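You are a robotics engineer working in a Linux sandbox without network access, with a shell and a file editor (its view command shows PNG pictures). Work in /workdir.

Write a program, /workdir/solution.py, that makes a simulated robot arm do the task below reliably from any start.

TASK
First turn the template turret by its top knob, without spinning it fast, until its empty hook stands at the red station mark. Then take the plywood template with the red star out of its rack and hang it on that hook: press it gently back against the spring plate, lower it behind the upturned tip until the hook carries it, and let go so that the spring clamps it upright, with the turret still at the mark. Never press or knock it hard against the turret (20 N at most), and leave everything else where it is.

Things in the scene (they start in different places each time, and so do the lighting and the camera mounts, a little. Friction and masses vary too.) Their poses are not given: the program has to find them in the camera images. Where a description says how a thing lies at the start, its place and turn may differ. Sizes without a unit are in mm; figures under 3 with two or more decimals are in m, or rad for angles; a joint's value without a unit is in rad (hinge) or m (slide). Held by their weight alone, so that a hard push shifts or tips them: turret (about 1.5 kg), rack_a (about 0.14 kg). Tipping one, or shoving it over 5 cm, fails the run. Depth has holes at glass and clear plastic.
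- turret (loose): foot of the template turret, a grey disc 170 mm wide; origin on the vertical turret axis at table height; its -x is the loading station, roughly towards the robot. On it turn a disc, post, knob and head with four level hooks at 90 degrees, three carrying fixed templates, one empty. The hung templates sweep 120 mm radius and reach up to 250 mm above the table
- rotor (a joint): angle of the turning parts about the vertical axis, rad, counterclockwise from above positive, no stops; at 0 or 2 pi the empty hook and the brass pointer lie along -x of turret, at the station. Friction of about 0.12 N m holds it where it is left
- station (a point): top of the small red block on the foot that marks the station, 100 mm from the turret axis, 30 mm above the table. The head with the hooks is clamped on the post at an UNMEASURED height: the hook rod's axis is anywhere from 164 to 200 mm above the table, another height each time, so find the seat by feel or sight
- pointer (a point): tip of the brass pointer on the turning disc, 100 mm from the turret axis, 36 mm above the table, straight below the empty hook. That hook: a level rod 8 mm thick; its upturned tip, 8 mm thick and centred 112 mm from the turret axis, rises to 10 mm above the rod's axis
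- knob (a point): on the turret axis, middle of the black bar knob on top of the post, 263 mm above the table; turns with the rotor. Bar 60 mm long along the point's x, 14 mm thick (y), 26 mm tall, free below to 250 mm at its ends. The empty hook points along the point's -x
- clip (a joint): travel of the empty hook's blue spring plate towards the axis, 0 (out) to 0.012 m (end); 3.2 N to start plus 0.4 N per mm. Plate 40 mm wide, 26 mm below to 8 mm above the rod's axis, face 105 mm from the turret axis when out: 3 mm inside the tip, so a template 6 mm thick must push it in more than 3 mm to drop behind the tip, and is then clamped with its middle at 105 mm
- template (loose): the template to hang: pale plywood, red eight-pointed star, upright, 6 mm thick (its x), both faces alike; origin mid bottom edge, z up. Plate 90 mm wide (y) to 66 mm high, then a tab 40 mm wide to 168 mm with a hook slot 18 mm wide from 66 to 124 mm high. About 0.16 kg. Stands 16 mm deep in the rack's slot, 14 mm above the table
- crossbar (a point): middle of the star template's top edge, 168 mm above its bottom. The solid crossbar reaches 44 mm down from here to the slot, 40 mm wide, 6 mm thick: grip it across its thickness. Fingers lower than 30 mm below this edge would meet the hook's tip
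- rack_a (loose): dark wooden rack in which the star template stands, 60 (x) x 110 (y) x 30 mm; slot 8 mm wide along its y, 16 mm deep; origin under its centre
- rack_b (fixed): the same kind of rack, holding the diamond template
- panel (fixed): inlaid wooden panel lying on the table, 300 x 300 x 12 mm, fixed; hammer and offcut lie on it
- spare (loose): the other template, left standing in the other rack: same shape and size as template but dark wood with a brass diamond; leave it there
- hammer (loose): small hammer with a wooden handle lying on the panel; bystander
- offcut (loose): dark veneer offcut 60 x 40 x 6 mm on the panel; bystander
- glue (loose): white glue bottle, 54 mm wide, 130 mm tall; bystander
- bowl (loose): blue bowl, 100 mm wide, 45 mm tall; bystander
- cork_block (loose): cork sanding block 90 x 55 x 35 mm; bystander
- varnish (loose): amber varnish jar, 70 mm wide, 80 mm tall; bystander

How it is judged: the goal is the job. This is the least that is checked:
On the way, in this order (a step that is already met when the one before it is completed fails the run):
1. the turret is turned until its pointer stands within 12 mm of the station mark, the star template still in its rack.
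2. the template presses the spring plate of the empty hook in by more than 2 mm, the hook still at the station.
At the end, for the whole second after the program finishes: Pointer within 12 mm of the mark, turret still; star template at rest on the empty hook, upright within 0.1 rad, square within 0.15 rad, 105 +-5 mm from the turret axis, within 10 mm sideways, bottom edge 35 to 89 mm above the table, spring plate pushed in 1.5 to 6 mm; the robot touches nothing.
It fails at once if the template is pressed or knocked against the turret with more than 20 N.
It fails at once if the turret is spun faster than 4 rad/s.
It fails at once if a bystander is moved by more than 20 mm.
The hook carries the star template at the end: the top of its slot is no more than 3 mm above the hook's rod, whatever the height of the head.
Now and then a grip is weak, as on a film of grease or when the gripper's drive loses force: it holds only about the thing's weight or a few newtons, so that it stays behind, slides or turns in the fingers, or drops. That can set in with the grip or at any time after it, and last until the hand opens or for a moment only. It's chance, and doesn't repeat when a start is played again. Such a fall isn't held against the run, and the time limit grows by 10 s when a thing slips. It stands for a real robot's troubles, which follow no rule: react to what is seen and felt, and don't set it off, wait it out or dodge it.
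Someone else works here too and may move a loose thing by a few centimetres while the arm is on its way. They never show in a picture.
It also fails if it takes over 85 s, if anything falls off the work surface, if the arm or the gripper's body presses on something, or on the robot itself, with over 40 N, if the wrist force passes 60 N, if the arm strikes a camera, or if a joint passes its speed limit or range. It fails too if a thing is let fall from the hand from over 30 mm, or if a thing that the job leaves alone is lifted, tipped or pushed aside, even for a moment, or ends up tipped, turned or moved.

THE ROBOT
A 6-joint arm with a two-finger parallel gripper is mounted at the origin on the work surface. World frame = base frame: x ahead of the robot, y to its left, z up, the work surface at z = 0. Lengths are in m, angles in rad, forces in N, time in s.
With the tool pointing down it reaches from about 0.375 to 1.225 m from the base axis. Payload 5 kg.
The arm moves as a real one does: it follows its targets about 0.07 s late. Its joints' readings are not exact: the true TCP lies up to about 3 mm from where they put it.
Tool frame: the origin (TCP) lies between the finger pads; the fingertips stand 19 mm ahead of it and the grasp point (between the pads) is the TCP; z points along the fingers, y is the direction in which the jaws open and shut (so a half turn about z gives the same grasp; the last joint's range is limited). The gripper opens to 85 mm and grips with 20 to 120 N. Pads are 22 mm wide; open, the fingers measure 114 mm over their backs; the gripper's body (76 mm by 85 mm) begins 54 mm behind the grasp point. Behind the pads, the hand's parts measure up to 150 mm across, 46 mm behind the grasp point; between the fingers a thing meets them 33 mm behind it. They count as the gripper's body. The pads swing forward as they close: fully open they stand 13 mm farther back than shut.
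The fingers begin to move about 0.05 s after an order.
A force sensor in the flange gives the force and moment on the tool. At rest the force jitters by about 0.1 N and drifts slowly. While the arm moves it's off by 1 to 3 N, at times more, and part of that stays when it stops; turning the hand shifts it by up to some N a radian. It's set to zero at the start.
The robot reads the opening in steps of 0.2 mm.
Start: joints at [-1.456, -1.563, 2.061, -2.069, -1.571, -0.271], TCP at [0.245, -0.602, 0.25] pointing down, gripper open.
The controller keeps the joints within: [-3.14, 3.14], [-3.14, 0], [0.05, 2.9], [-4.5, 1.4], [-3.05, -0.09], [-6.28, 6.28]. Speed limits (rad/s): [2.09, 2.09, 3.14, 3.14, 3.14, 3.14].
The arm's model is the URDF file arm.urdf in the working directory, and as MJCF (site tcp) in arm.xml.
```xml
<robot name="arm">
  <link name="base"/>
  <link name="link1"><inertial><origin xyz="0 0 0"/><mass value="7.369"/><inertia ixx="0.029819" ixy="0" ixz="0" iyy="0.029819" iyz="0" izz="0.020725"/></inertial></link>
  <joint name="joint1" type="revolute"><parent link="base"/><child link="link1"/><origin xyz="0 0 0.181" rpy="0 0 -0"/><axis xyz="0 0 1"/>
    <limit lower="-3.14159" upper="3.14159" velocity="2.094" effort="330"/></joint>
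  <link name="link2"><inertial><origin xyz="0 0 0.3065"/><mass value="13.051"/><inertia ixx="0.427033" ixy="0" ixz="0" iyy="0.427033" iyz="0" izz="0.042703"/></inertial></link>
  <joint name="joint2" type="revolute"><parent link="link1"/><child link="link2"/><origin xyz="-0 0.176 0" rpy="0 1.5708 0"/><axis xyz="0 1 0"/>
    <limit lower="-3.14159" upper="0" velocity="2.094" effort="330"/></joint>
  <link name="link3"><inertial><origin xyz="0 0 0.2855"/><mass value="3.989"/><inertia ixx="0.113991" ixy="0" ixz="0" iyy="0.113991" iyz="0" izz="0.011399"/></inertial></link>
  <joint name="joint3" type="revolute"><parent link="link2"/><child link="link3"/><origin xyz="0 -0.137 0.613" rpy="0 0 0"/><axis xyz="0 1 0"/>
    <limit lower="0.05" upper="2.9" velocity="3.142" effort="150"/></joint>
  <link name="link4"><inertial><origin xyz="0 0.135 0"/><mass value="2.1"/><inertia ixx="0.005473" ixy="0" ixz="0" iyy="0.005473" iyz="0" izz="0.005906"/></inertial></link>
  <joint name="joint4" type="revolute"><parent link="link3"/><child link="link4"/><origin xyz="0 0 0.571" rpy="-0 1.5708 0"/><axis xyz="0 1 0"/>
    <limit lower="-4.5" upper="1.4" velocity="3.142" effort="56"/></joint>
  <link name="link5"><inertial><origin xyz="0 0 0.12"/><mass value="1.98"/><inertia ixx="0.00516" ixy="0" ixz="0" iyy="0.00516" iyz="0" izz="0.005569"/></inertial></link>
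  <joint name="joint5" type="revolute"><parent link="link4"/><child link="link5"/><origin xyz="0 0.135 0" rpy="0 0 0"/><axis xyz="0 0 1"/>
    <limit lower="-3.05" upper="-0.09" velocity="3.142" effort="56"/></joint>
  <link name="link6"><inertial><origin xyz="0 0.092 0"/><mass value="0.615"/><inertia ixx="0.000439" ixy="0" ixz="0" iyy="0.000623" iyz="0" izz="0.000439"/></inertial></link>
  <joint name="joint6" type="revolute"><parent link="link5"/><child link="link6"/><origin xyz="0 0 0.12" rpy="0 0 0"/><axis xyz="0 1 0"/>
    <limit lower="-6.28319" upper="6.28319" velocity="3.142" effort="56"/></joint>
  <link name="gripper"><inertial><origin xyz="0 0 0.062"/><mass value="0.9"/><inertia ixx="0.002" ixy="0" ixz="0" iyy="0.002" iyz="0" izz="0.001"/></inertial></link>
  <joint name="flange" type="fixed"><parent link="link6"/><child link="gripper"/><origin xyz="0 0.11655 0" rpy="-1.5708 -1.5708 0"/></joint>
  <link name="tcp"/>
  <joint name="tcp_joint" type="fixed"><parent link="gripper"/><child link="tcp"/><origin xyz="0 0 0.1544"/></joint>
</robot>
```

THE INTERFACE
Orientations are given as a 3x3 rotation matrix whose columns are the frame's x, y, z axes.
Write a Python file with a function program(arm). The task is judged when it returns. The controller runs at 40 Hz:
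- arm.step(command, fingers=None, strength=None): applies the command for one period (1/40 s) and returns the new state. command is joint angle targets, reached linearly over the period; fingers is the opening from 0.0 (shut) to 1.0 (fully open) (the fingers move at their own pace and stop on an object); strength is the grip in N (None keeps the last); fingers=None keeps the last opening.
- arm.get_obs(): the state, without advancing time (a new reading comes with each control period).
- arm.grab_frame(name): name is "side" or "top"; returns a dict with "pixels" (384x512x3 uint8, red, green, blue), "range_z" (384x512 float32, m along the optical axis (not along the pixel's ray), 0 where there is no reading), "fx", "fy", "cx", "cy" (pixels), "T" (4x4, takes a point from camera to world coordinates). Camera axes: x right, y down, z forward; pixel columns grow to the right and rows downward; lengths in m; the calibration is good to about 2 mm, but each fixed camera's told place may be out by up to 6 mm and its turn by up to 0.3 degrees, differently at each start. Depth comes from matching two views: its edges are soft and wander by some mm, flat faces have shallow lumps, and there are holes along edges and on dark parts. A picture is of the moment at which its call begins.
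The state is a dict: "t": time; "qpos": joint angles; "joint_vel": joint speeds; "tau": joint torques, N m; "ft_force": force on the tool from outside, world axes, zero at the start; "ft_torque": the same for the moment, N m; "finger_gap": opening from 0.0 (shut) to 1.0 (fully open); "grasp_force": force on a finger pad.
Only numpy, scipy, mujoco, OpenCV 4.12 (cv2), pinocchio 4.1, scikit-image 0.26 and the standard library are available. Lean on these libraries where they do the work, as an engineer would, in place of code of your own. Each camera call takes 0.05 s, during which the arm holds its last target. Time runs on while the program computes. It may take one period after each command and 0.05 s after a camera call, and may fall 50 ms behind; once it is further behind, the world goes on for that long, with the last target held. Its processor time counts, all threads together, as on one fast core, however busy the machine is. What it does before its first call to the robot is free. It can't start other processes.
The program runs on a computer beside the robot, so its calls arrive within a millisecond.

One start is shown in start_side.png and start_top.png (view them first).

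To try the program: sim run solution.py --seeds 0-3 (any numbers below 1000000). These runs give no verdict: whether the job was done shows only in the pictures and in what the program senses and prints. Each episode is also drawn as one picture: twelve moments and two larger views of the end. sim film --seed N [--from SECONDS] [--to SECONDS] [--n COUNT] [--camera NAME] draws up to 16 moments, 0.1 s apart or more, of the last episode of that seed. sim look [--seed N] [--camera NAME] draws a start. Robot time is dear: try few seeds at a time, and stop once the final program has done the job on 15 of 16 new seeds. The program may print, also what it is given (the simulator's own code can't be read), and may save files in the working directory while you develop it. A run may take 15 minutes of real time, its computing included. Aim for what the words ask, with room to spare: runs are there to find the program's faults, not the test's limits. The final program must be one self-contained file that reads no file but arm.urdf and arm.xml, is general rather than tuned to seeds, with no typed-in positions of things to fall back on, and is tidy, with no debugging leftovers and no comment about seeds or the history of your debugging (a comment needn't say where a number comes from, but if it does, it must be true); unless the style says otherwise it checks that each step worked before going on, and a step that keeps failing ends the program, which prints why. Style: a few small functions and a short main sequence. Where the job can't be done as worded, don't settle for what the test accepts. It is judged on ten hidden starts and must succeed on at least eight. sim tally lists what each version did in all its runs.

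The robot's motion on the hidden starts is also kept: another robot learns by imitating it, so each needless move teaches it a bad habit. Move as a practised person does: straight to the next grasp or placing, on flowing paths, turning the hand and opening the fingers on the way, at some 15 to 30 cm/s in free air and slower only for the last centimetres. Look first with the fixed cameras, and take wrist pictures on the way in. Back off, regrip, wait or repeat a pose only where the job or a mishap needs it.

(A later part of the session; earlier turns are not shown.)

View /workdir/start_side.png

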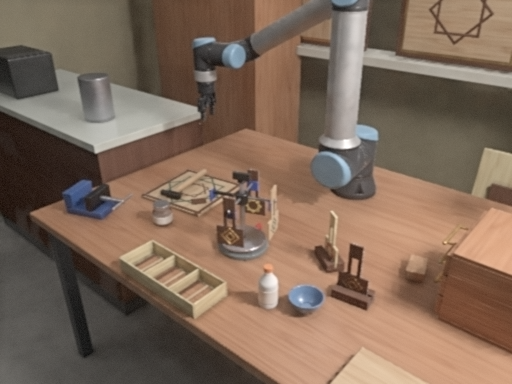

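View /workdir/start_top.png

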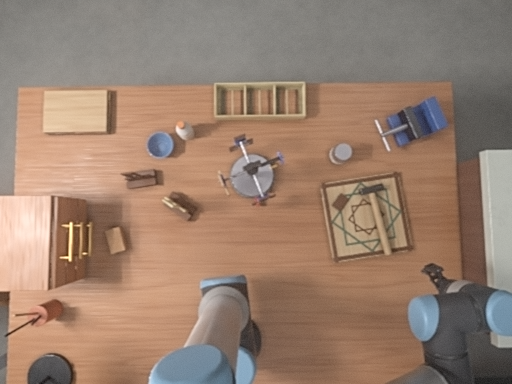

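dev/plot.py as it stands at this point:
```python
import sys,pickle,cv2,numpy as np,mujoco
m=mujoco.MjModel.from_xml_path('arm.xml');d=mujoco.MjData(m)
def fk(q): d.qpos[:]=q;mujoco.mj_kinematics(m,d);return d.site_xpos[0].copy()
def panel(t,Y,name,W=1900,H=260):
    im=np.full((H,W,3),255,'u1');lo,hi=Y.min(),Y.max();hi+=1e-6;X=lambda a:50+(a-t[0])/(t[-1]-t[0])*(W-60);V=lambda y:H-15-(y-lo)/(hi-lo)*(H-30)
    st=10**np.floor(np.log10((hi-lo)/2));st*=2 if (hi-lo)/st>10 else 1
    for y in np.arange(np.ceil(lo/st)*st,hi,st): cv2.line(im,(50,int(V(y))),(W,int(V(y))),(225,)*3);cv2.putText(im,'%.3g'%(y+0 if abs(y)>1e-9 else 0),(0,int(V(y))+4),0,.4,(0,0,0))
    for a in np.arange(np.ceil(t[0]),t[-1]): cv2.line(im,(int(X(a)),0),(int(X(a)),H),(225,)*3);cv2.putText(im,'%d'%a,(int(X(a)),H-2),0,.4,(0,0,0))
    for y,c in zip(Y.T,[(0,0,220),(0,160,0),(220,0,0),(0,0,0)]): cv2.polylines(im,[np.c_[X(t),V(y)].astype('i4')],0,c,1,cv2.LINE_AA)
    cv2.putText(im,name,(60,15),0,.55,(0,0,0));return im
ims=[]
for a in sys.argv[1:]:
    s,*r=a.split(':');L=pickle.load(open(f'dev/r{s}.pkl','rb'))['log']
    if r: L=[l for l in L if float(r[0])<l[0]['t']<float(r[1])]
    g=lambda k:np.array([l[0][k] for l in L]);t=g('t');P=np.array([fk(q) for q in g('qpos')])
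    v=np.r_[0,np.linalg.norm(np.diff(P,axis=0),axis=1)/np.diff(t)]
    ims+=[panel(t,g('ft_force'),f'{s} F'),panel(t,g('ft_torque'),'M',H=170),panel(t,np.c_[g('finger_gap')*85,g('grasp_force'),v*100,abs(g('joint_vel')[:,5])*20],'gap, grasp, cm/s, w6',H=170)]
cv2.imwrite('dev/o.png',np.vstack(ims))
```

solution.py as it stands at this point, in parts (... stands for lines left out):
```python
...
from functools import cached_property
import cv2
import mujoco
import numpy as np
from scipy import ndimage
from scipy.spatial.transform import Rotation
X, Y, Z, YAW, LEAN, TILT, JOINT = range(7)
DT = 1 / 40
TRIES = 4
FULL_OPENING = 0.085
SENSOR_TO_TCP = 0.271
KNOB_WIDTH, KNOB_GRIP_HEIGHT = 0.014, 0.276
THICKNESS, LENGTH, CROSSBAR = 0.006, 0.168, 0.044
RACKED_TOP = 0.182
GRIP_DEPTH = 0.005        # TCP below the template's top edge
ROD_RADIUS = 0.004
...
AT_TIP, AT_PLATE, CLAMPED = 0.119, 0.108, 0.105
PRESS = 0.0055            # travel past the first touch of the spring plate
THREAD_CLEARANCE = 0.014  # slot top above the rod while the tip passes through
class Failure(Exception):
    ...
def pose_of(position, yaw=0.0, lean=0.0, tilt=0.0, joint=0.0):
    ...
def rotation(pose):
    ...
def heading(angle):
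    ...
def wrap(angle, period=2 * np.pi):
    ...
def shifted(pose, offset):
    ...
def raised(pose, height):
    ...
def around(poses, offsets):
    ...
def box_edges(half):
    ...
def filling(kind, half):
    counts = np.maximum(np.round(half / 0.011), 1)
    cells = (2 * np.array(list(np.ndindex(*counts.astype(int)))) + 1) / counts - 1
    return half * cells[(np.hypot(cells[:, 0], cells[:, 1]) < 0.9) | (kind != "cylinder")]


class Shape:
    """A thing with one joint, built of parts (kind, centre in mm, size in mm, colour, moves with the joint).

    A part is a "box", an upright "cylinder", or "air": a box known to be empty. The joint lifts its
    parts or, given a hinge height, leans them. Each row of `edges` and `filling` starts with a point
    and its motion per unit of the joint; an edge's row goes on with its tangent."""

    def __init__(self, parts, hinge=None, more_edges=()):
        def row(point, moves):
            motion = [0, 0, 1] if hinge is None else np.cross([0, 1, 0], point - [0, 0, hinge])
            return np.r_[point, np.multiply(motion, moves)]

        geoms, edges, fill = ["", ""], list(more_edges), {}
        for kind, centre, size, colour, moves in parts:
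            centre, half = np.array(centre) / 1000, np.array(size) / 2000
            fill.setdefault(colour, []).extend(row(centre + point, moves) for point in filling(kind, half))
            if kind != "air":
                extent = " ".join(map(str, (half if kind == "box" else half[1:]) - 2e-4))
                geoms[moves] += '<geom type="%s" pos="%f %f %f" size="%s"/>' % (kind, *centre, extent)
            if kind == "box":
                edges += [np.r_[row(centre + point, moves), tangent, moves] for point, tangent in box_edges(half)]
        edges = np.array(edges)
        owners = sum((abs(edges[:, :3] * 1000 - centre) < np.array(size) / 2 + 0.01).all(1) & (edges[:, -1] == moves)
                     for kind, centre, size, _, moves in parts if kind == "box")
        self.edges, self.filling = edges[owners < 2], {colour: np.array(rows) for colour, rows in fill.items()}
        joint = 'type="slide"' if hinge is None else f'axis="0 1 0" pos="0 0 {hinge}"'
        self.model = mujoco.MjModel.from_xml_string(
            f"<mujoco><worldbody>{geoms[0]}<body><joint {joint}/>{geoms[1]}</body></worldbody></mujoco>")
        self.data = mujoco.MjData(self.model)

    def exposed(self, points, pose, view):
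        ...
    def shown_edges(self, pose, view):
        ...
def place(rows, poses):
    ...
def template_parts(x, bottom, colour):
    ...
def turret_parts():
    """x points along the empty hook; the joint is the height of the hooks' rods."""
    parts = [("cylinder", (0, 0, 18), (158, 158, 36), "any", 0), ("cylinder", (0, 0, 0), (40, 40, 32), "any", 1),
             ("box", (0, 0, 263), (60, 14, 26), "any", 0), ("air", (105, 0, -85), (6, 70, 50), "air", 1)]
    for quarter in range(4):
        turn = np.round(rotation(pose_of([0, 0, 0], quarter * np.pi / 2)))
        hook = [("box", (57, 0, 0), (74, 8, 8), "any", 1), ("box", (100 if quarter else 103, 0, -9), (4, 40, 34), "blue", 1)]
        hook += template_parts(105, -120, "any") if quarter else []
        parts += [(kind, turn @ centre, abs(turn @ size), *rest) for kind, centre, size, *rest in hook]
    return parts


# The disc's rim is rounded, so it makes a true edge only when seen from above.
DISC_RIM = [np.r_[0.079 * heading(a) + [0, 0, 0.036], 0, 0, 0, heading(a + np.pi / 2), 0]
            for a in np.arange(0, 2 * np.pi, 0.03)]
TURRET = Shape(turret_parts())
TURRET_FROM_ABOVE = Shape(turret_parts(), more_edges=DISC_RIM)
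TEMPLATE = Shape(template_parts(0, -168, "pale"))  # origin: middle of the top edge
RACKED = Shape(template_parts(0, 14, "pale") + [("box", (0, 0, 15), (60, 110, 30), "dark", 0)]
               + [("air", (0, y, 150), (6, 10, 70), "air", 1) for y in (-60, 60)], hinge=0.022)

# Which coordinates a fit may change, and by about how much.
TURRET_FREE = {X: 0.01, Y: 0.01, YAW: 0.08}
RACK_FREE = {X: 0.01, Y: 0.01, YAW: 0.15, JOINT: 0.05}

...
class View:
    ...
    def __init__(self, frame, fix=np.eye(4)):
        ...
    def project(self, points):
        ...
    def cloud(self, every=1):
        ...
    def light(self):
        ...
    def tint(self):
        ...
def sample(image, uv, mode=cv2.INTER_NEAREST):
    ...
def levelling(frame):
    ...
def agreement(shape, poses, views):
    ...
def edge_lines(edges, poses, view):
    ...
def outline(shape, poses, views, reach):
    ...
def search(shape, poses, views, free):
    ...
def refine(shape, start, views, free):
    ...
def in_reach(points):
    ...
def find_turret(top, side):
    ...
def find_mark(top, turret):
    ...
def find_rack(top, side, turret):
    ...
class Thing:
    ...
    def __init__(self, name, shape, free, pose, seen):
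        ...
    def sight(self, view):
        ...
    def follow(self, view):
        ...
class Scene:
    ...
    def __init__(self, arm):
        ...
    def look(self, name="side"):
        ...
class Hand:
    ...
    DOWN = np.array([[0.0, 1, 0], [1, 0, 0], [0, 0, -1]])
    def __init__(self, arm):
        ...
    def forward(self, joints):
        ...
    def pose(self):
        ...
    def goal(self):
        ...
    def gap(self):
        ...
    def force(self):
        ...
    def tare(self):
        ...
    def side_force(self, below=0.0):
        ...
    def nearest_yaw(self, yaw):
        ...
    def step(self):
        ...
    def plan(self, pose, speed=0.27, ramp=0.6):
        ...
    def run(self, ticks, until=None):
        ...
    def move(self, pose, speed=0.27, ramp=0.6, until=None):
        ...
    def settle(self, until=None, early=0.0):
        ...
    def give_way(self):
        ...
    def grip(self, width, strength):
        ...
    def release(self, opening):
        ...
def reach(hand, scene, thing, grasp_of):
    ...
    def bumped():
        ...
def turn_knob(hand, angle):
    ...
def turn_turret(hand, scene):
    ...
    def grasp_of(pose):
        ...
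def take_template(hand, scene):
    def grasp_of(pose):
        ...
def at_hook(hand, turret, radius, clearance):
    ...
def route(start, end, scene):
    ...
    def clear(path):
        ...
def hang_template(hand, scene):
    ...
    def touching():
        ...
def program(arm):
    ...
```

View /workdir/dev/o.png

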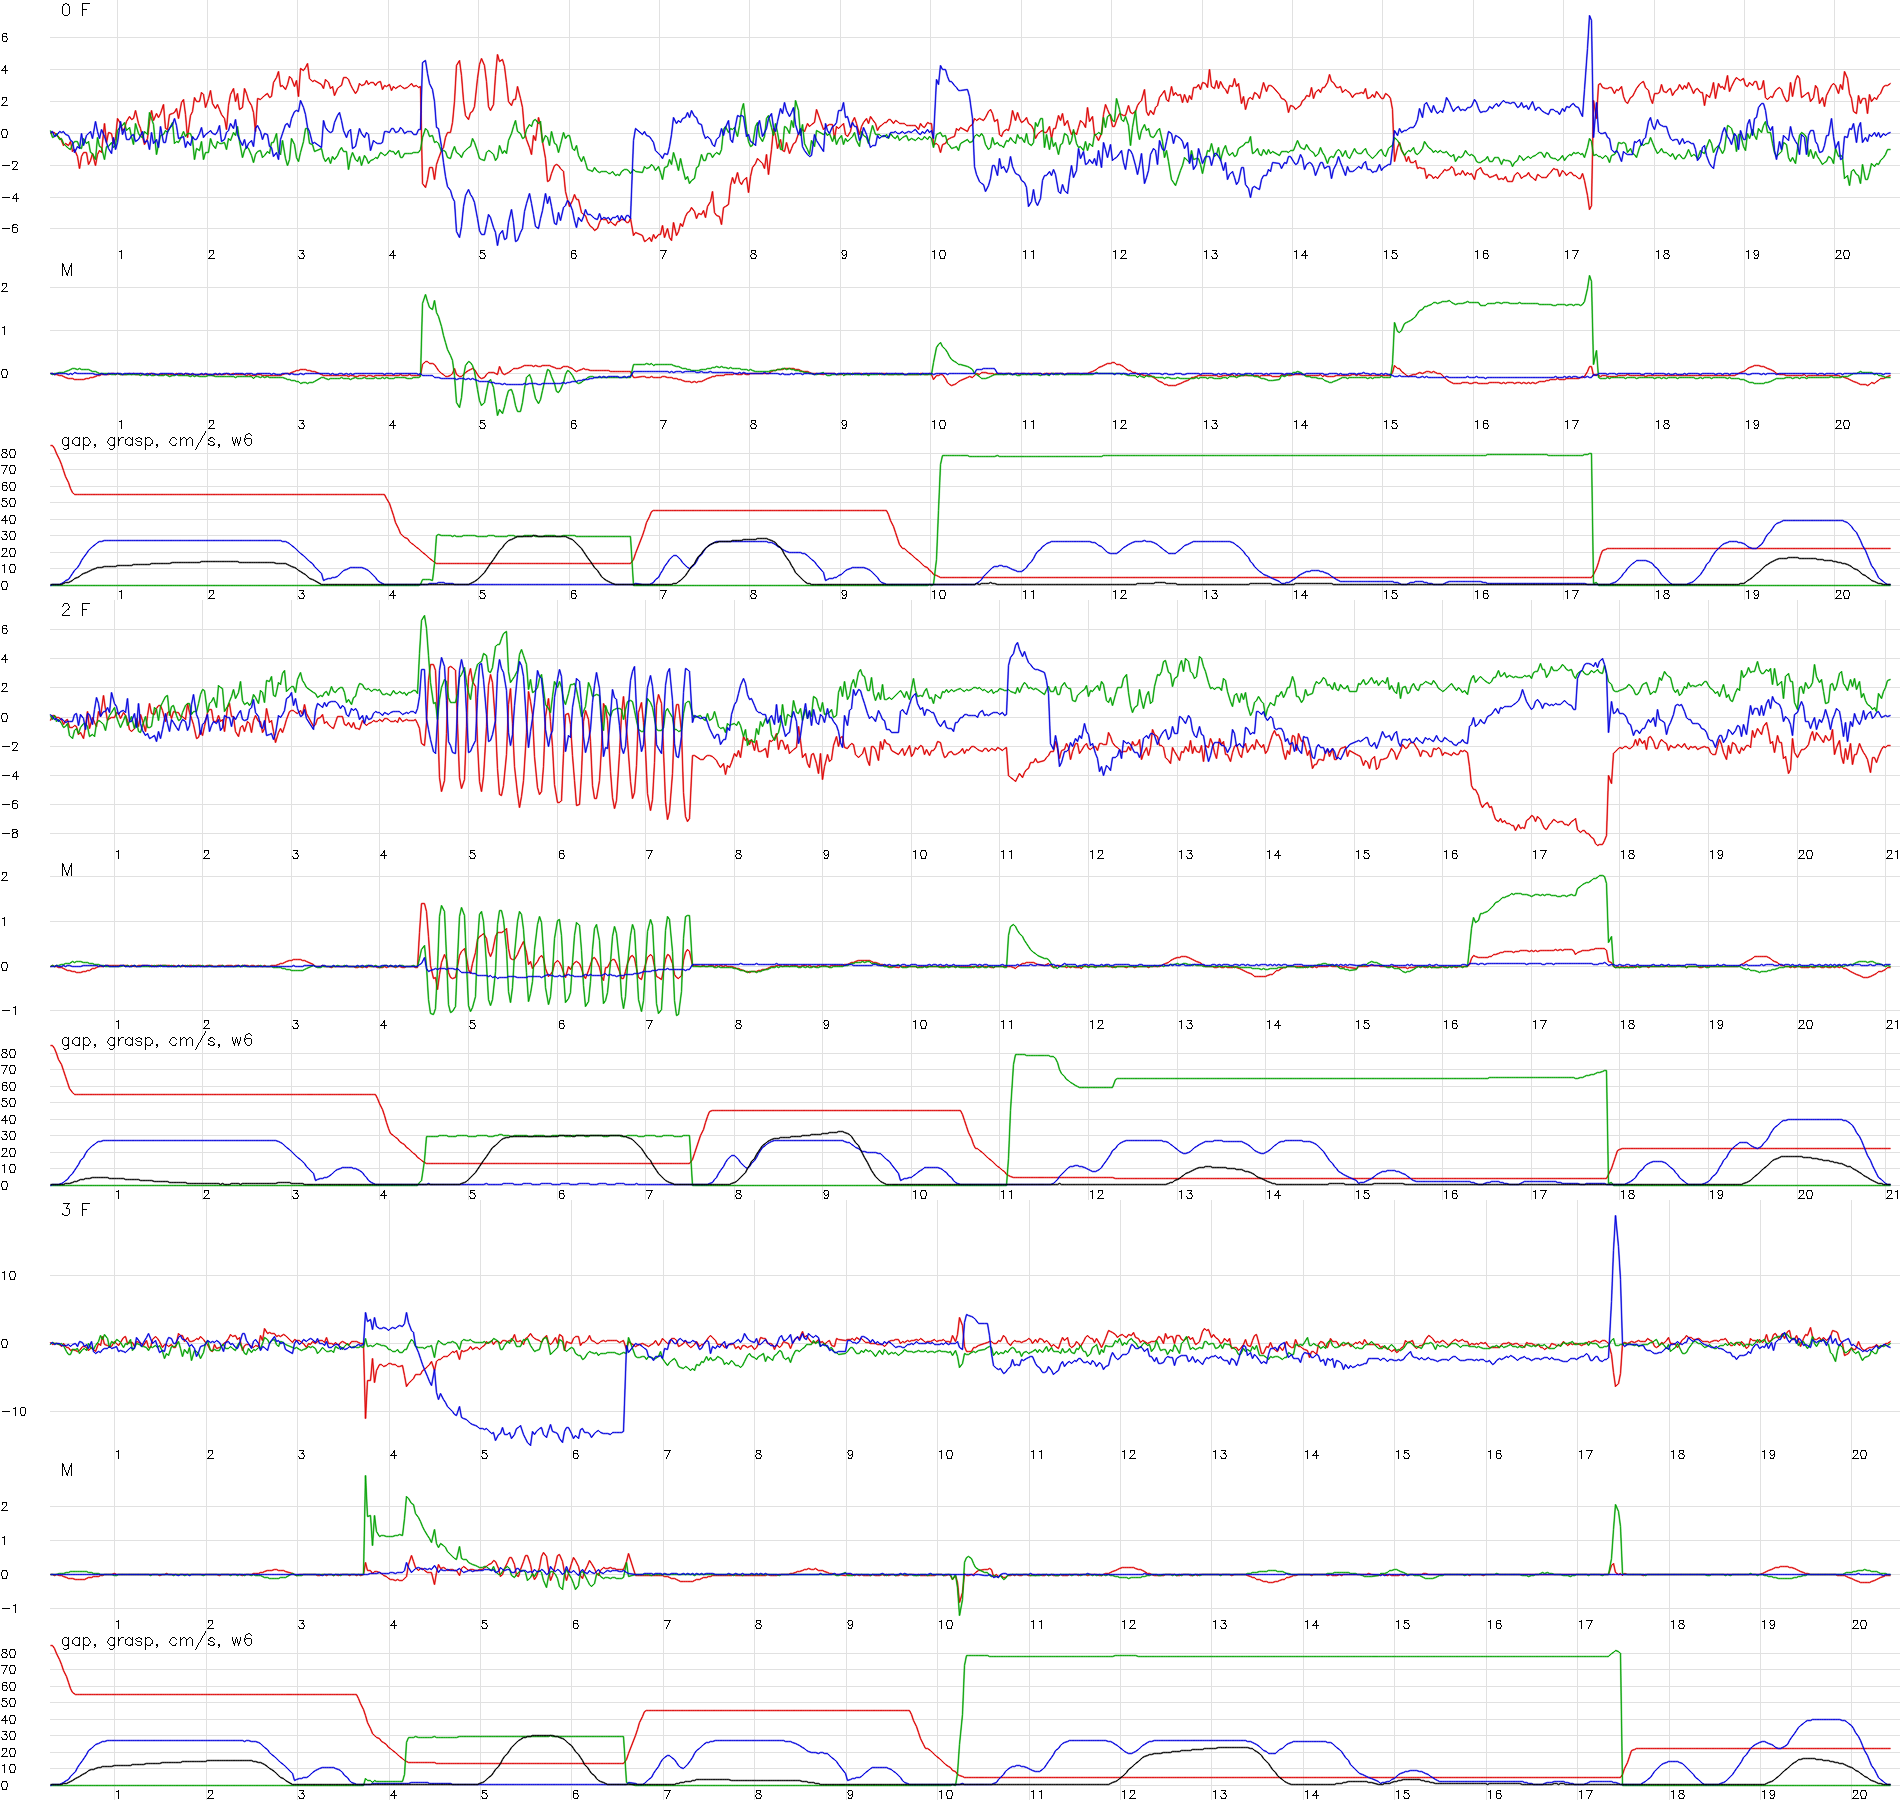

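```bash
cd /workdir; cat > dev/audit.py <<'E'
import sys,pickle;sys.path.insert(0,'/workdir')
from solution import *
np.set_printoptions(precision=1,suppress=True,linewidth=200)
def crop(view,c,r,size,marks=()):
    u,v=view.project(np.array(c))[0].astype(int);k=size/(2*r)
    im=cv2.resize(view.pixels[v-r:v+r,u-r:u+r,::-1],(size,size),interpolation=cv2.INTER_CUBIC)
    for P in marks:
      for p in (view.project(P)[0]-[u-r,v-r]+.5)*k-.5: cv2.circle(im,tuple(np.round(p).astype(int).tolist()),1,(0,255,0),-1)
    return im
if __name__=="__main__":
  T=[]
  for s in sys.argv[1:]:
    R=pickle.load(open(f'dev/r{s}.pkl','rb'));N=R['notes']
    if not N: continue
    top,side=[View(f,N['fixes'][n]) for n,o,f in R['frames'][-2:]]
    tu=N['tu'];ts=refine(TURRET,search(TURRET,N['ts'][None],[side],TURRET_FREE)[0],[side],TURRET_FREE)
    side.T[:3,3]+=(tu-ts)[:3];out=heading(tu[YAW]);lat=heading(tu[YAW]+np.pi/2)
    p0=pose_of(tu[:3]+.105*out+[0,0,tu[JOINT]+.048],tu[YAW]);fr={X:.004,Y:.004,Z:.004,TILT:.03}
    p,sc=search(TEMPLATE,p0[None],[top,side],fr);p=refine(TEMPLATE,p,[top,side],fr)
    slot=p[:3]+rotation(p)@[0,0,-.044]-tu[:3]
    try: mk=wrap(find_mark(top,tu)-tu[YAW])*100
    except Failure: mk=np.nan
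    print(s,'score %.2f radial %.1f lateral %.1f gap above rod %.1f tilt %.3f mark off %.1f mm'%(sc,slot@out*1000,slot@lat*1000,(slot[2]-tu[JOINT]-.004)*1000,p[TILT],mk))
    a=crop(top,tu[:3]+.06*out+[0,0,.13],28,380);b=crop(side,tu[:3]+.04*out+[0,0,.14],48,380);cv2.putText(a,s,(5,25),0,.8,(0,0,0),2)
    T.append(np.vstack([a,b]))
  n=min(4,len(T));T+=[T[0]*0]*(-len(T)%n)
  cv2.imwrite('dev/a.png',np.vstack([np.hstack(T[i:i+n]) for i in range(0,len(T),n)]))
E
python dev/audit.py 0 1 2 3
cat > dev/obs.py <<'E'
import sys,pickle;sys.path.insert(0,'/workdir')
from solution import *
class A:
    def grab_frame(s,n): return s.f[n]
T=[]
for k in range(12):
    a=A();a.f=pickle.load(open(f'/workdir/dev/s{k}.pkl','rb'))[0];s=Scene(a);row=[]
    for n in('top','side'):
        v=s.look(n);P=v.cloud();ok=(P[...,2]>.045)&in_reach(P)
        if n=='side':
            d=v.depth;rough=ndimage.maximum_filter(d,3)-ndimage.minimum_filter(np.where(d>0,d,9),3);ok&=rough<.025
        P=P[ok];H=np.zeros((120,160));c=((P[:,:2]-[.2,-.3])*200).astype(int);m=(c>=0).all(1)&(c<H.shape).all(1);np.maximum.at(H,tuple(c[m].T),P[m,2])
        im=cv2.applyColorMap(np.clip(H/.25*255,0,255).astype('u1'),cv2.COLORMAP_TURBO);im=cv2.resize(im,None,fx=3,fy=3,interpolation=0)
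        for p,r in((s.rack.pose,.06),(s.turret.pose,.16)): cv2.circle(im,(int((p[1]+.3)*600),int((p[0]-.2)*600)),int(r*600),(255,255,255))
        row.append(im[::-1,::-1])
    T.append(np.vstack(row))
cv2.imwrite('dev/o.png',np.vstack([np.hstack(T[i:i+4]) for i in(0,4,8)]))
E
python dev/obs.py
```

View /workdir/dev/a.png

View /workdir/dev/o.png

```text
0 score 0.57 radial 104.4 lateral -3.5 gap above rod 3.1 tilt -0.019 mark off 1.2 mm
1 score 1.07 radial 105.9 lateral 1.4 gap above rod 0.4 tilt -0.009 mark off -13.0 mm
2 score 0.44 radial 103.9 lateral -5.6 gap above rod 1.7 tilt 0.067 mark off 4.8 mm
3 score -0.07 radial 109.6 lateral 0.1 gap above rod 5.2 tilt 0.043 mark off -136.3 mm
```

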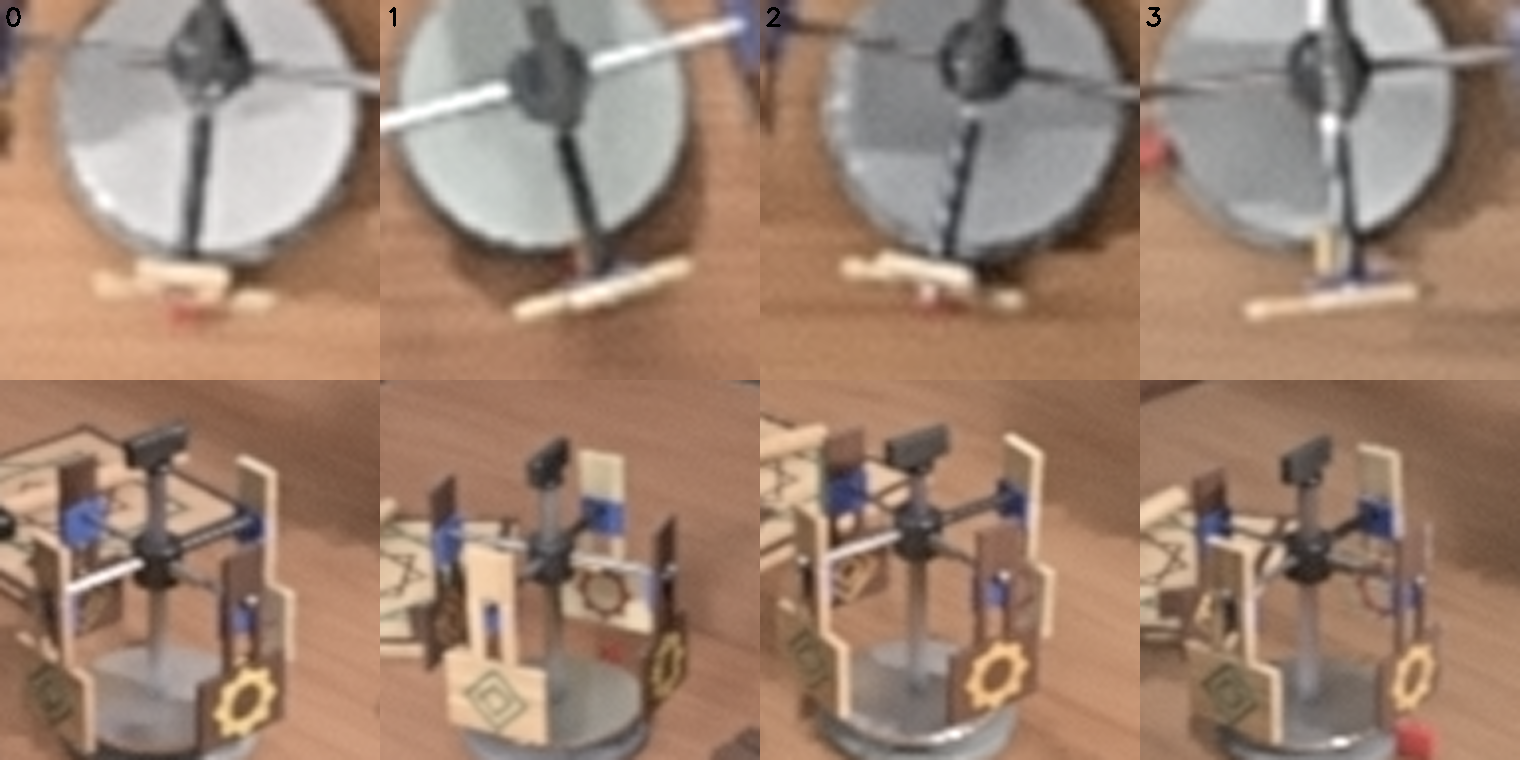

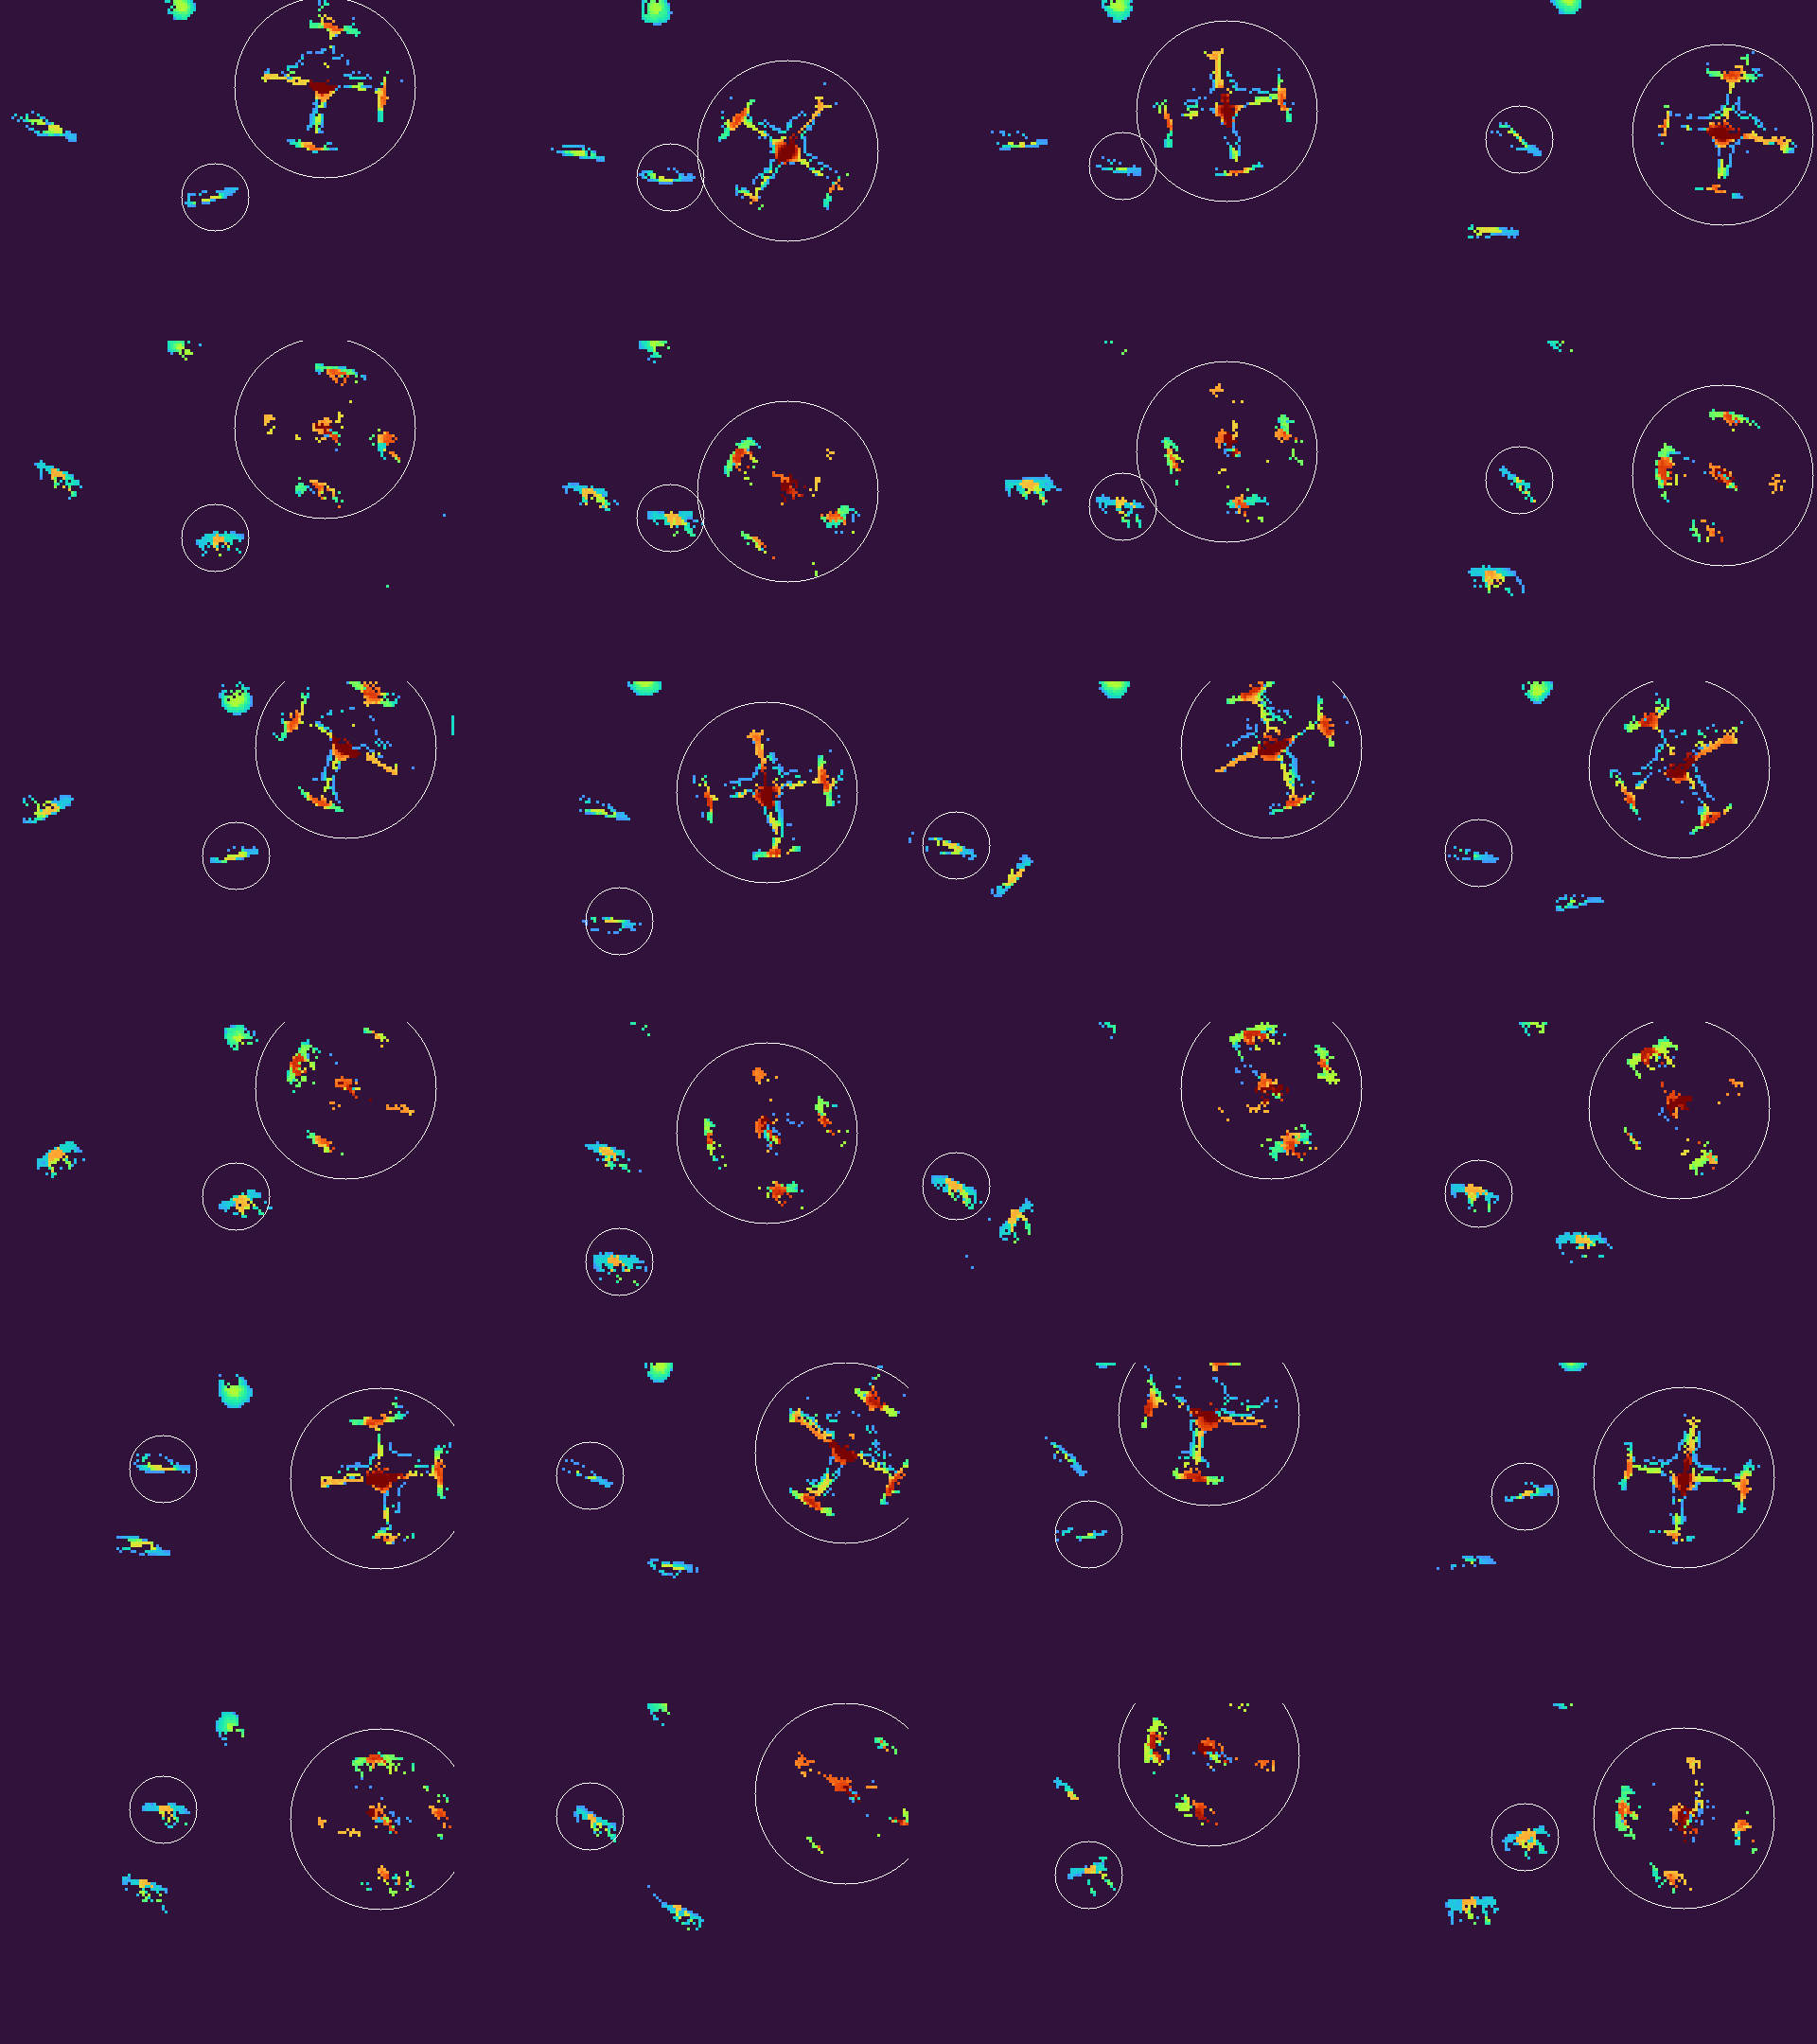

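```bash
cd /workdir; python - <<'E'
s=open('solution.py').read()
s=s.replace('''def __init__(self, parts, hinge=None, more_edges=()):
        def row(point, moves):
            motion = [0, 0, 1] if hinge is None else np.cross([0, 1, 0], point - [0, 0, hinge])''','''def __init__(self, parts, axis, hinge=None, more_edges=()):
        def row(point, moves):
            motion = axis if hinge is None else np.cross(axis, point - hinge)''')
s=s.replace("""joint = 'type="slide"' if hinge is None else f'axis="0 1 0" pos="0 0 {hinge}"'""","""joint = 'axis="%f %f %f" ' % axis + ('type="slide"' if hinge is None else 'pos="%f %f %f"' % hinge)""")
s=s.replace("Shape(turret_parts())","Shape(turret_parts(), (0, 0, 1))").replace("Shape(turret_parts(), more","Shape(turret_parts(), (0, 0, 1), more")
s=s.replace('''"pale"))  # origin: middle of the top edge''','''"pale"), (0, 1, 0))  # origin: middle of the top edge''').replace("hinge=0.022)","(0, 1, 0), hinge=(0, 0, 0.022))")
s=s.replace('''The joint lifts its
    parts or, given a hinge height, leans them.''','''The joint slides
    along its axis or, given a hinge point, turns about it.''')
open('solution.py','w').write(s)
E
cat > dev/inhand.py <<'E'
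import sys,pickle;sys.path.insert(0,'dev')
from audit import *
class A:
    def get_obs(s): return s.o
T=[]
for s in sys.argv[1:]:
    R=pickle.load(open(f'dev/r{s}.pkl','rb'));N=R['notes'];row=[]
    rob=N['tu'].copy();rob[:2]-=np.array(dict(zip('012',[(4,-2),(-1.5,1.8),(2.5,-.8)]))[s])/1000
    for n,o,f in R['frames']:
        if o['grasp_force']<40: continue
        v=View(f,N['fixes'][n]);a=A();a.o=o;h=Hand(a);ts=refine(TURRET,N['ts'],[v],TURRET_FREE)
        p0=raised(shifted(h.pose,(ts-rob)[:3]),GRIP_DEPTH);p0[YAW]=wrap(p0[YAW],np.pi);fr={JOINT:.005,Z:.005,TILT:.02}
        p,sc=search(TEMPLATE,p0[None],[v],fr);q=refine(TEMPLATE,p,[v],fr)
        print(s,o['t'],'%.2f'%sc,(p-p0)[[6,2,5]]*1000,(q-p0)[[6,2,5]]*1000,'slot y',((q-p0)[6]+.06*(q-p0)[5])*1000)
        row.append(crop(v,q[:3]-[0,0,.08],40,600,[place(TEMPLATE.shown_edges(q,v),q)]))
    T.append(np.vstack(row))
cv2.imwrite('dev/o.png',np.hstack(T))
E
python dev/inhand.py 0 1 2; sim film --seed 1 --from 7 --to 10.5 --n 8 --camera top
```

View /workdir/dev/o.png

```text
0 10.3333 0.55 [ -1.5  -0.8 -14. ] [ -1.5  -0.2 -12.2] slot y -2.21684320668263
0 13.7833 0.57 [ 1.7  7.3 16. ] [-0.9  3.5  6.2] slot y -0.5491162927532716
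1 10.25 1.29 [  0.7   4.8 -15. ] [-2.   2.7 -1.3] slot y -2.12355475289448
1 12.5 0.68 [ 0.  0. -4.] [-1.1  2.   9.4] slot y -0.5646192944755493
2 11.425 0.34 [-1. -1. 10.] [ 2.9  1.6 14.1] slot y 3.7322647981815407
2 14.95 0.49 [ 5.5 -4.2 33. ] [  3.5   0.1 -13.4] slot y 2.684075382716143
picture: /workdir/pics/part_0_1.png
```

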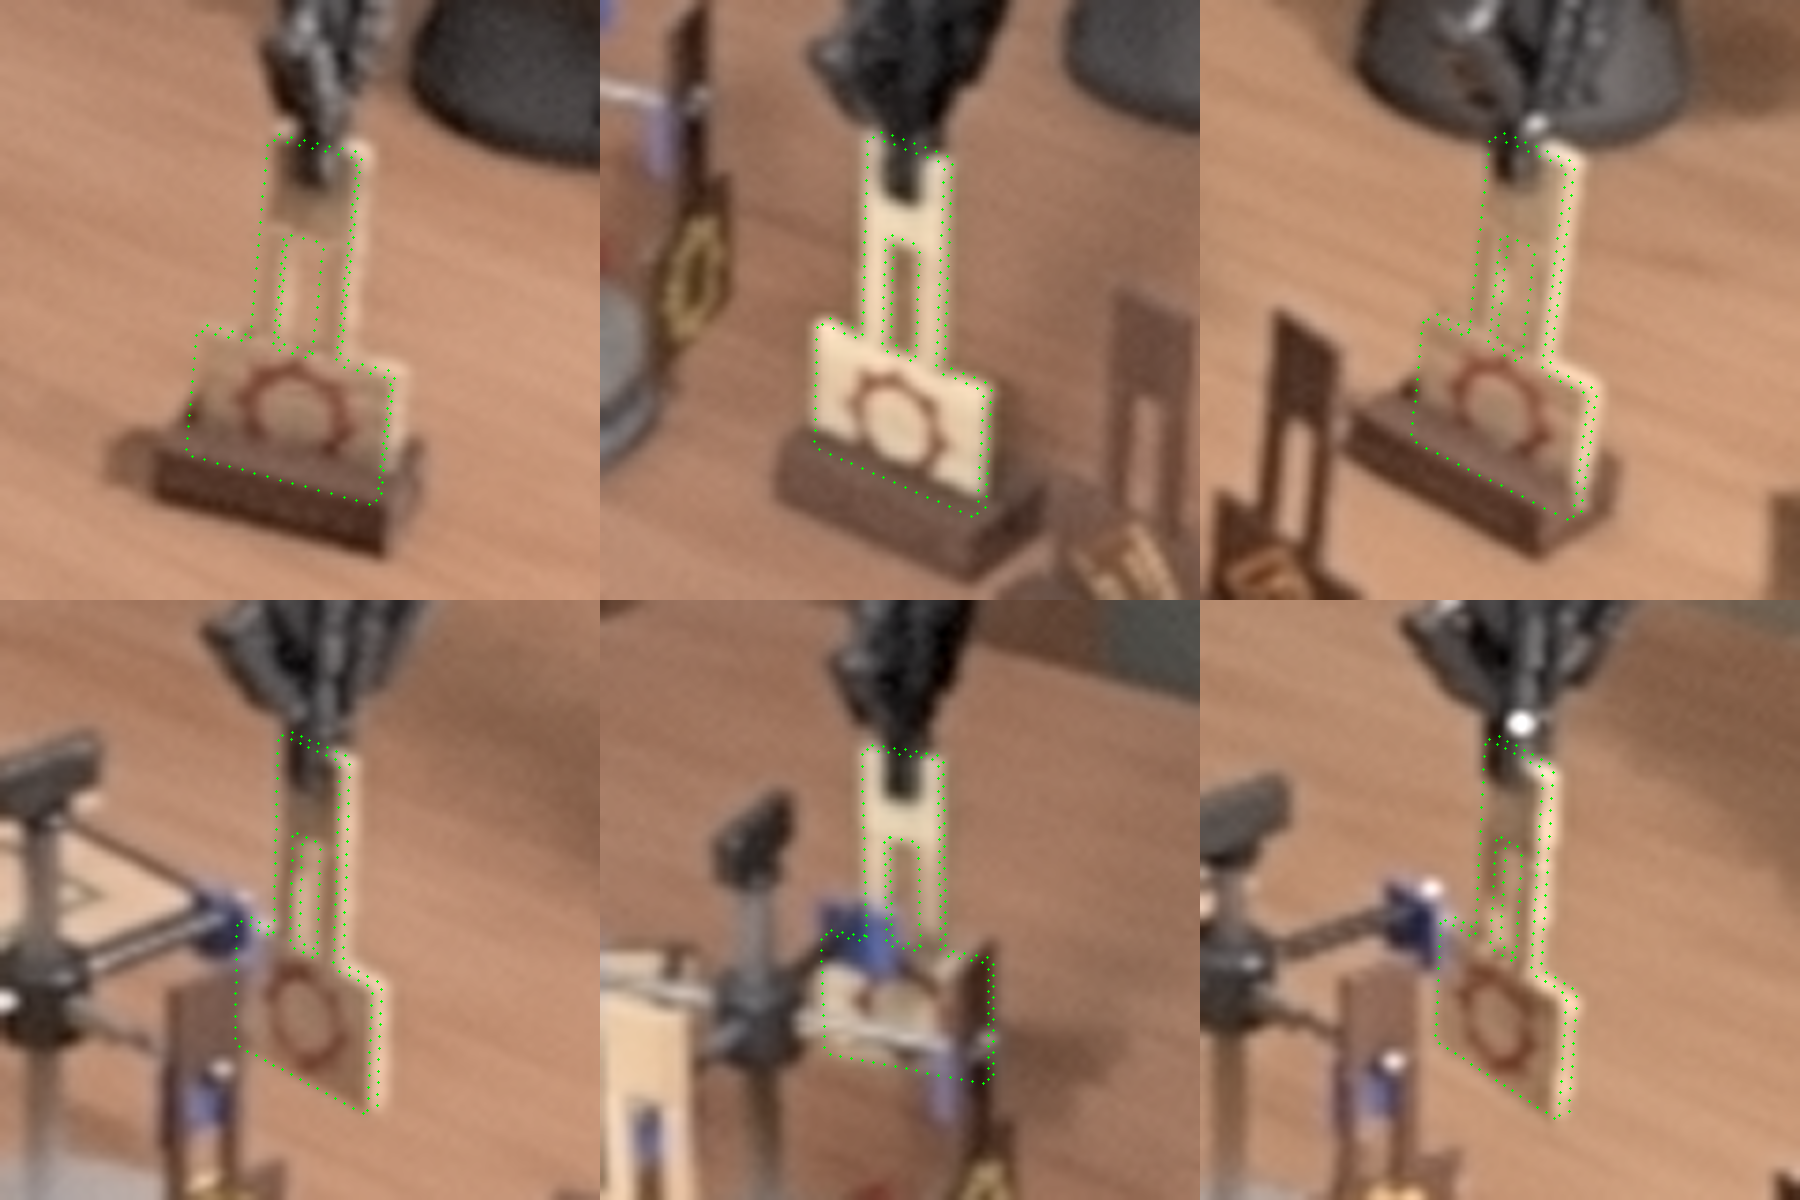

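View /workdir/pics/part_0_1.png

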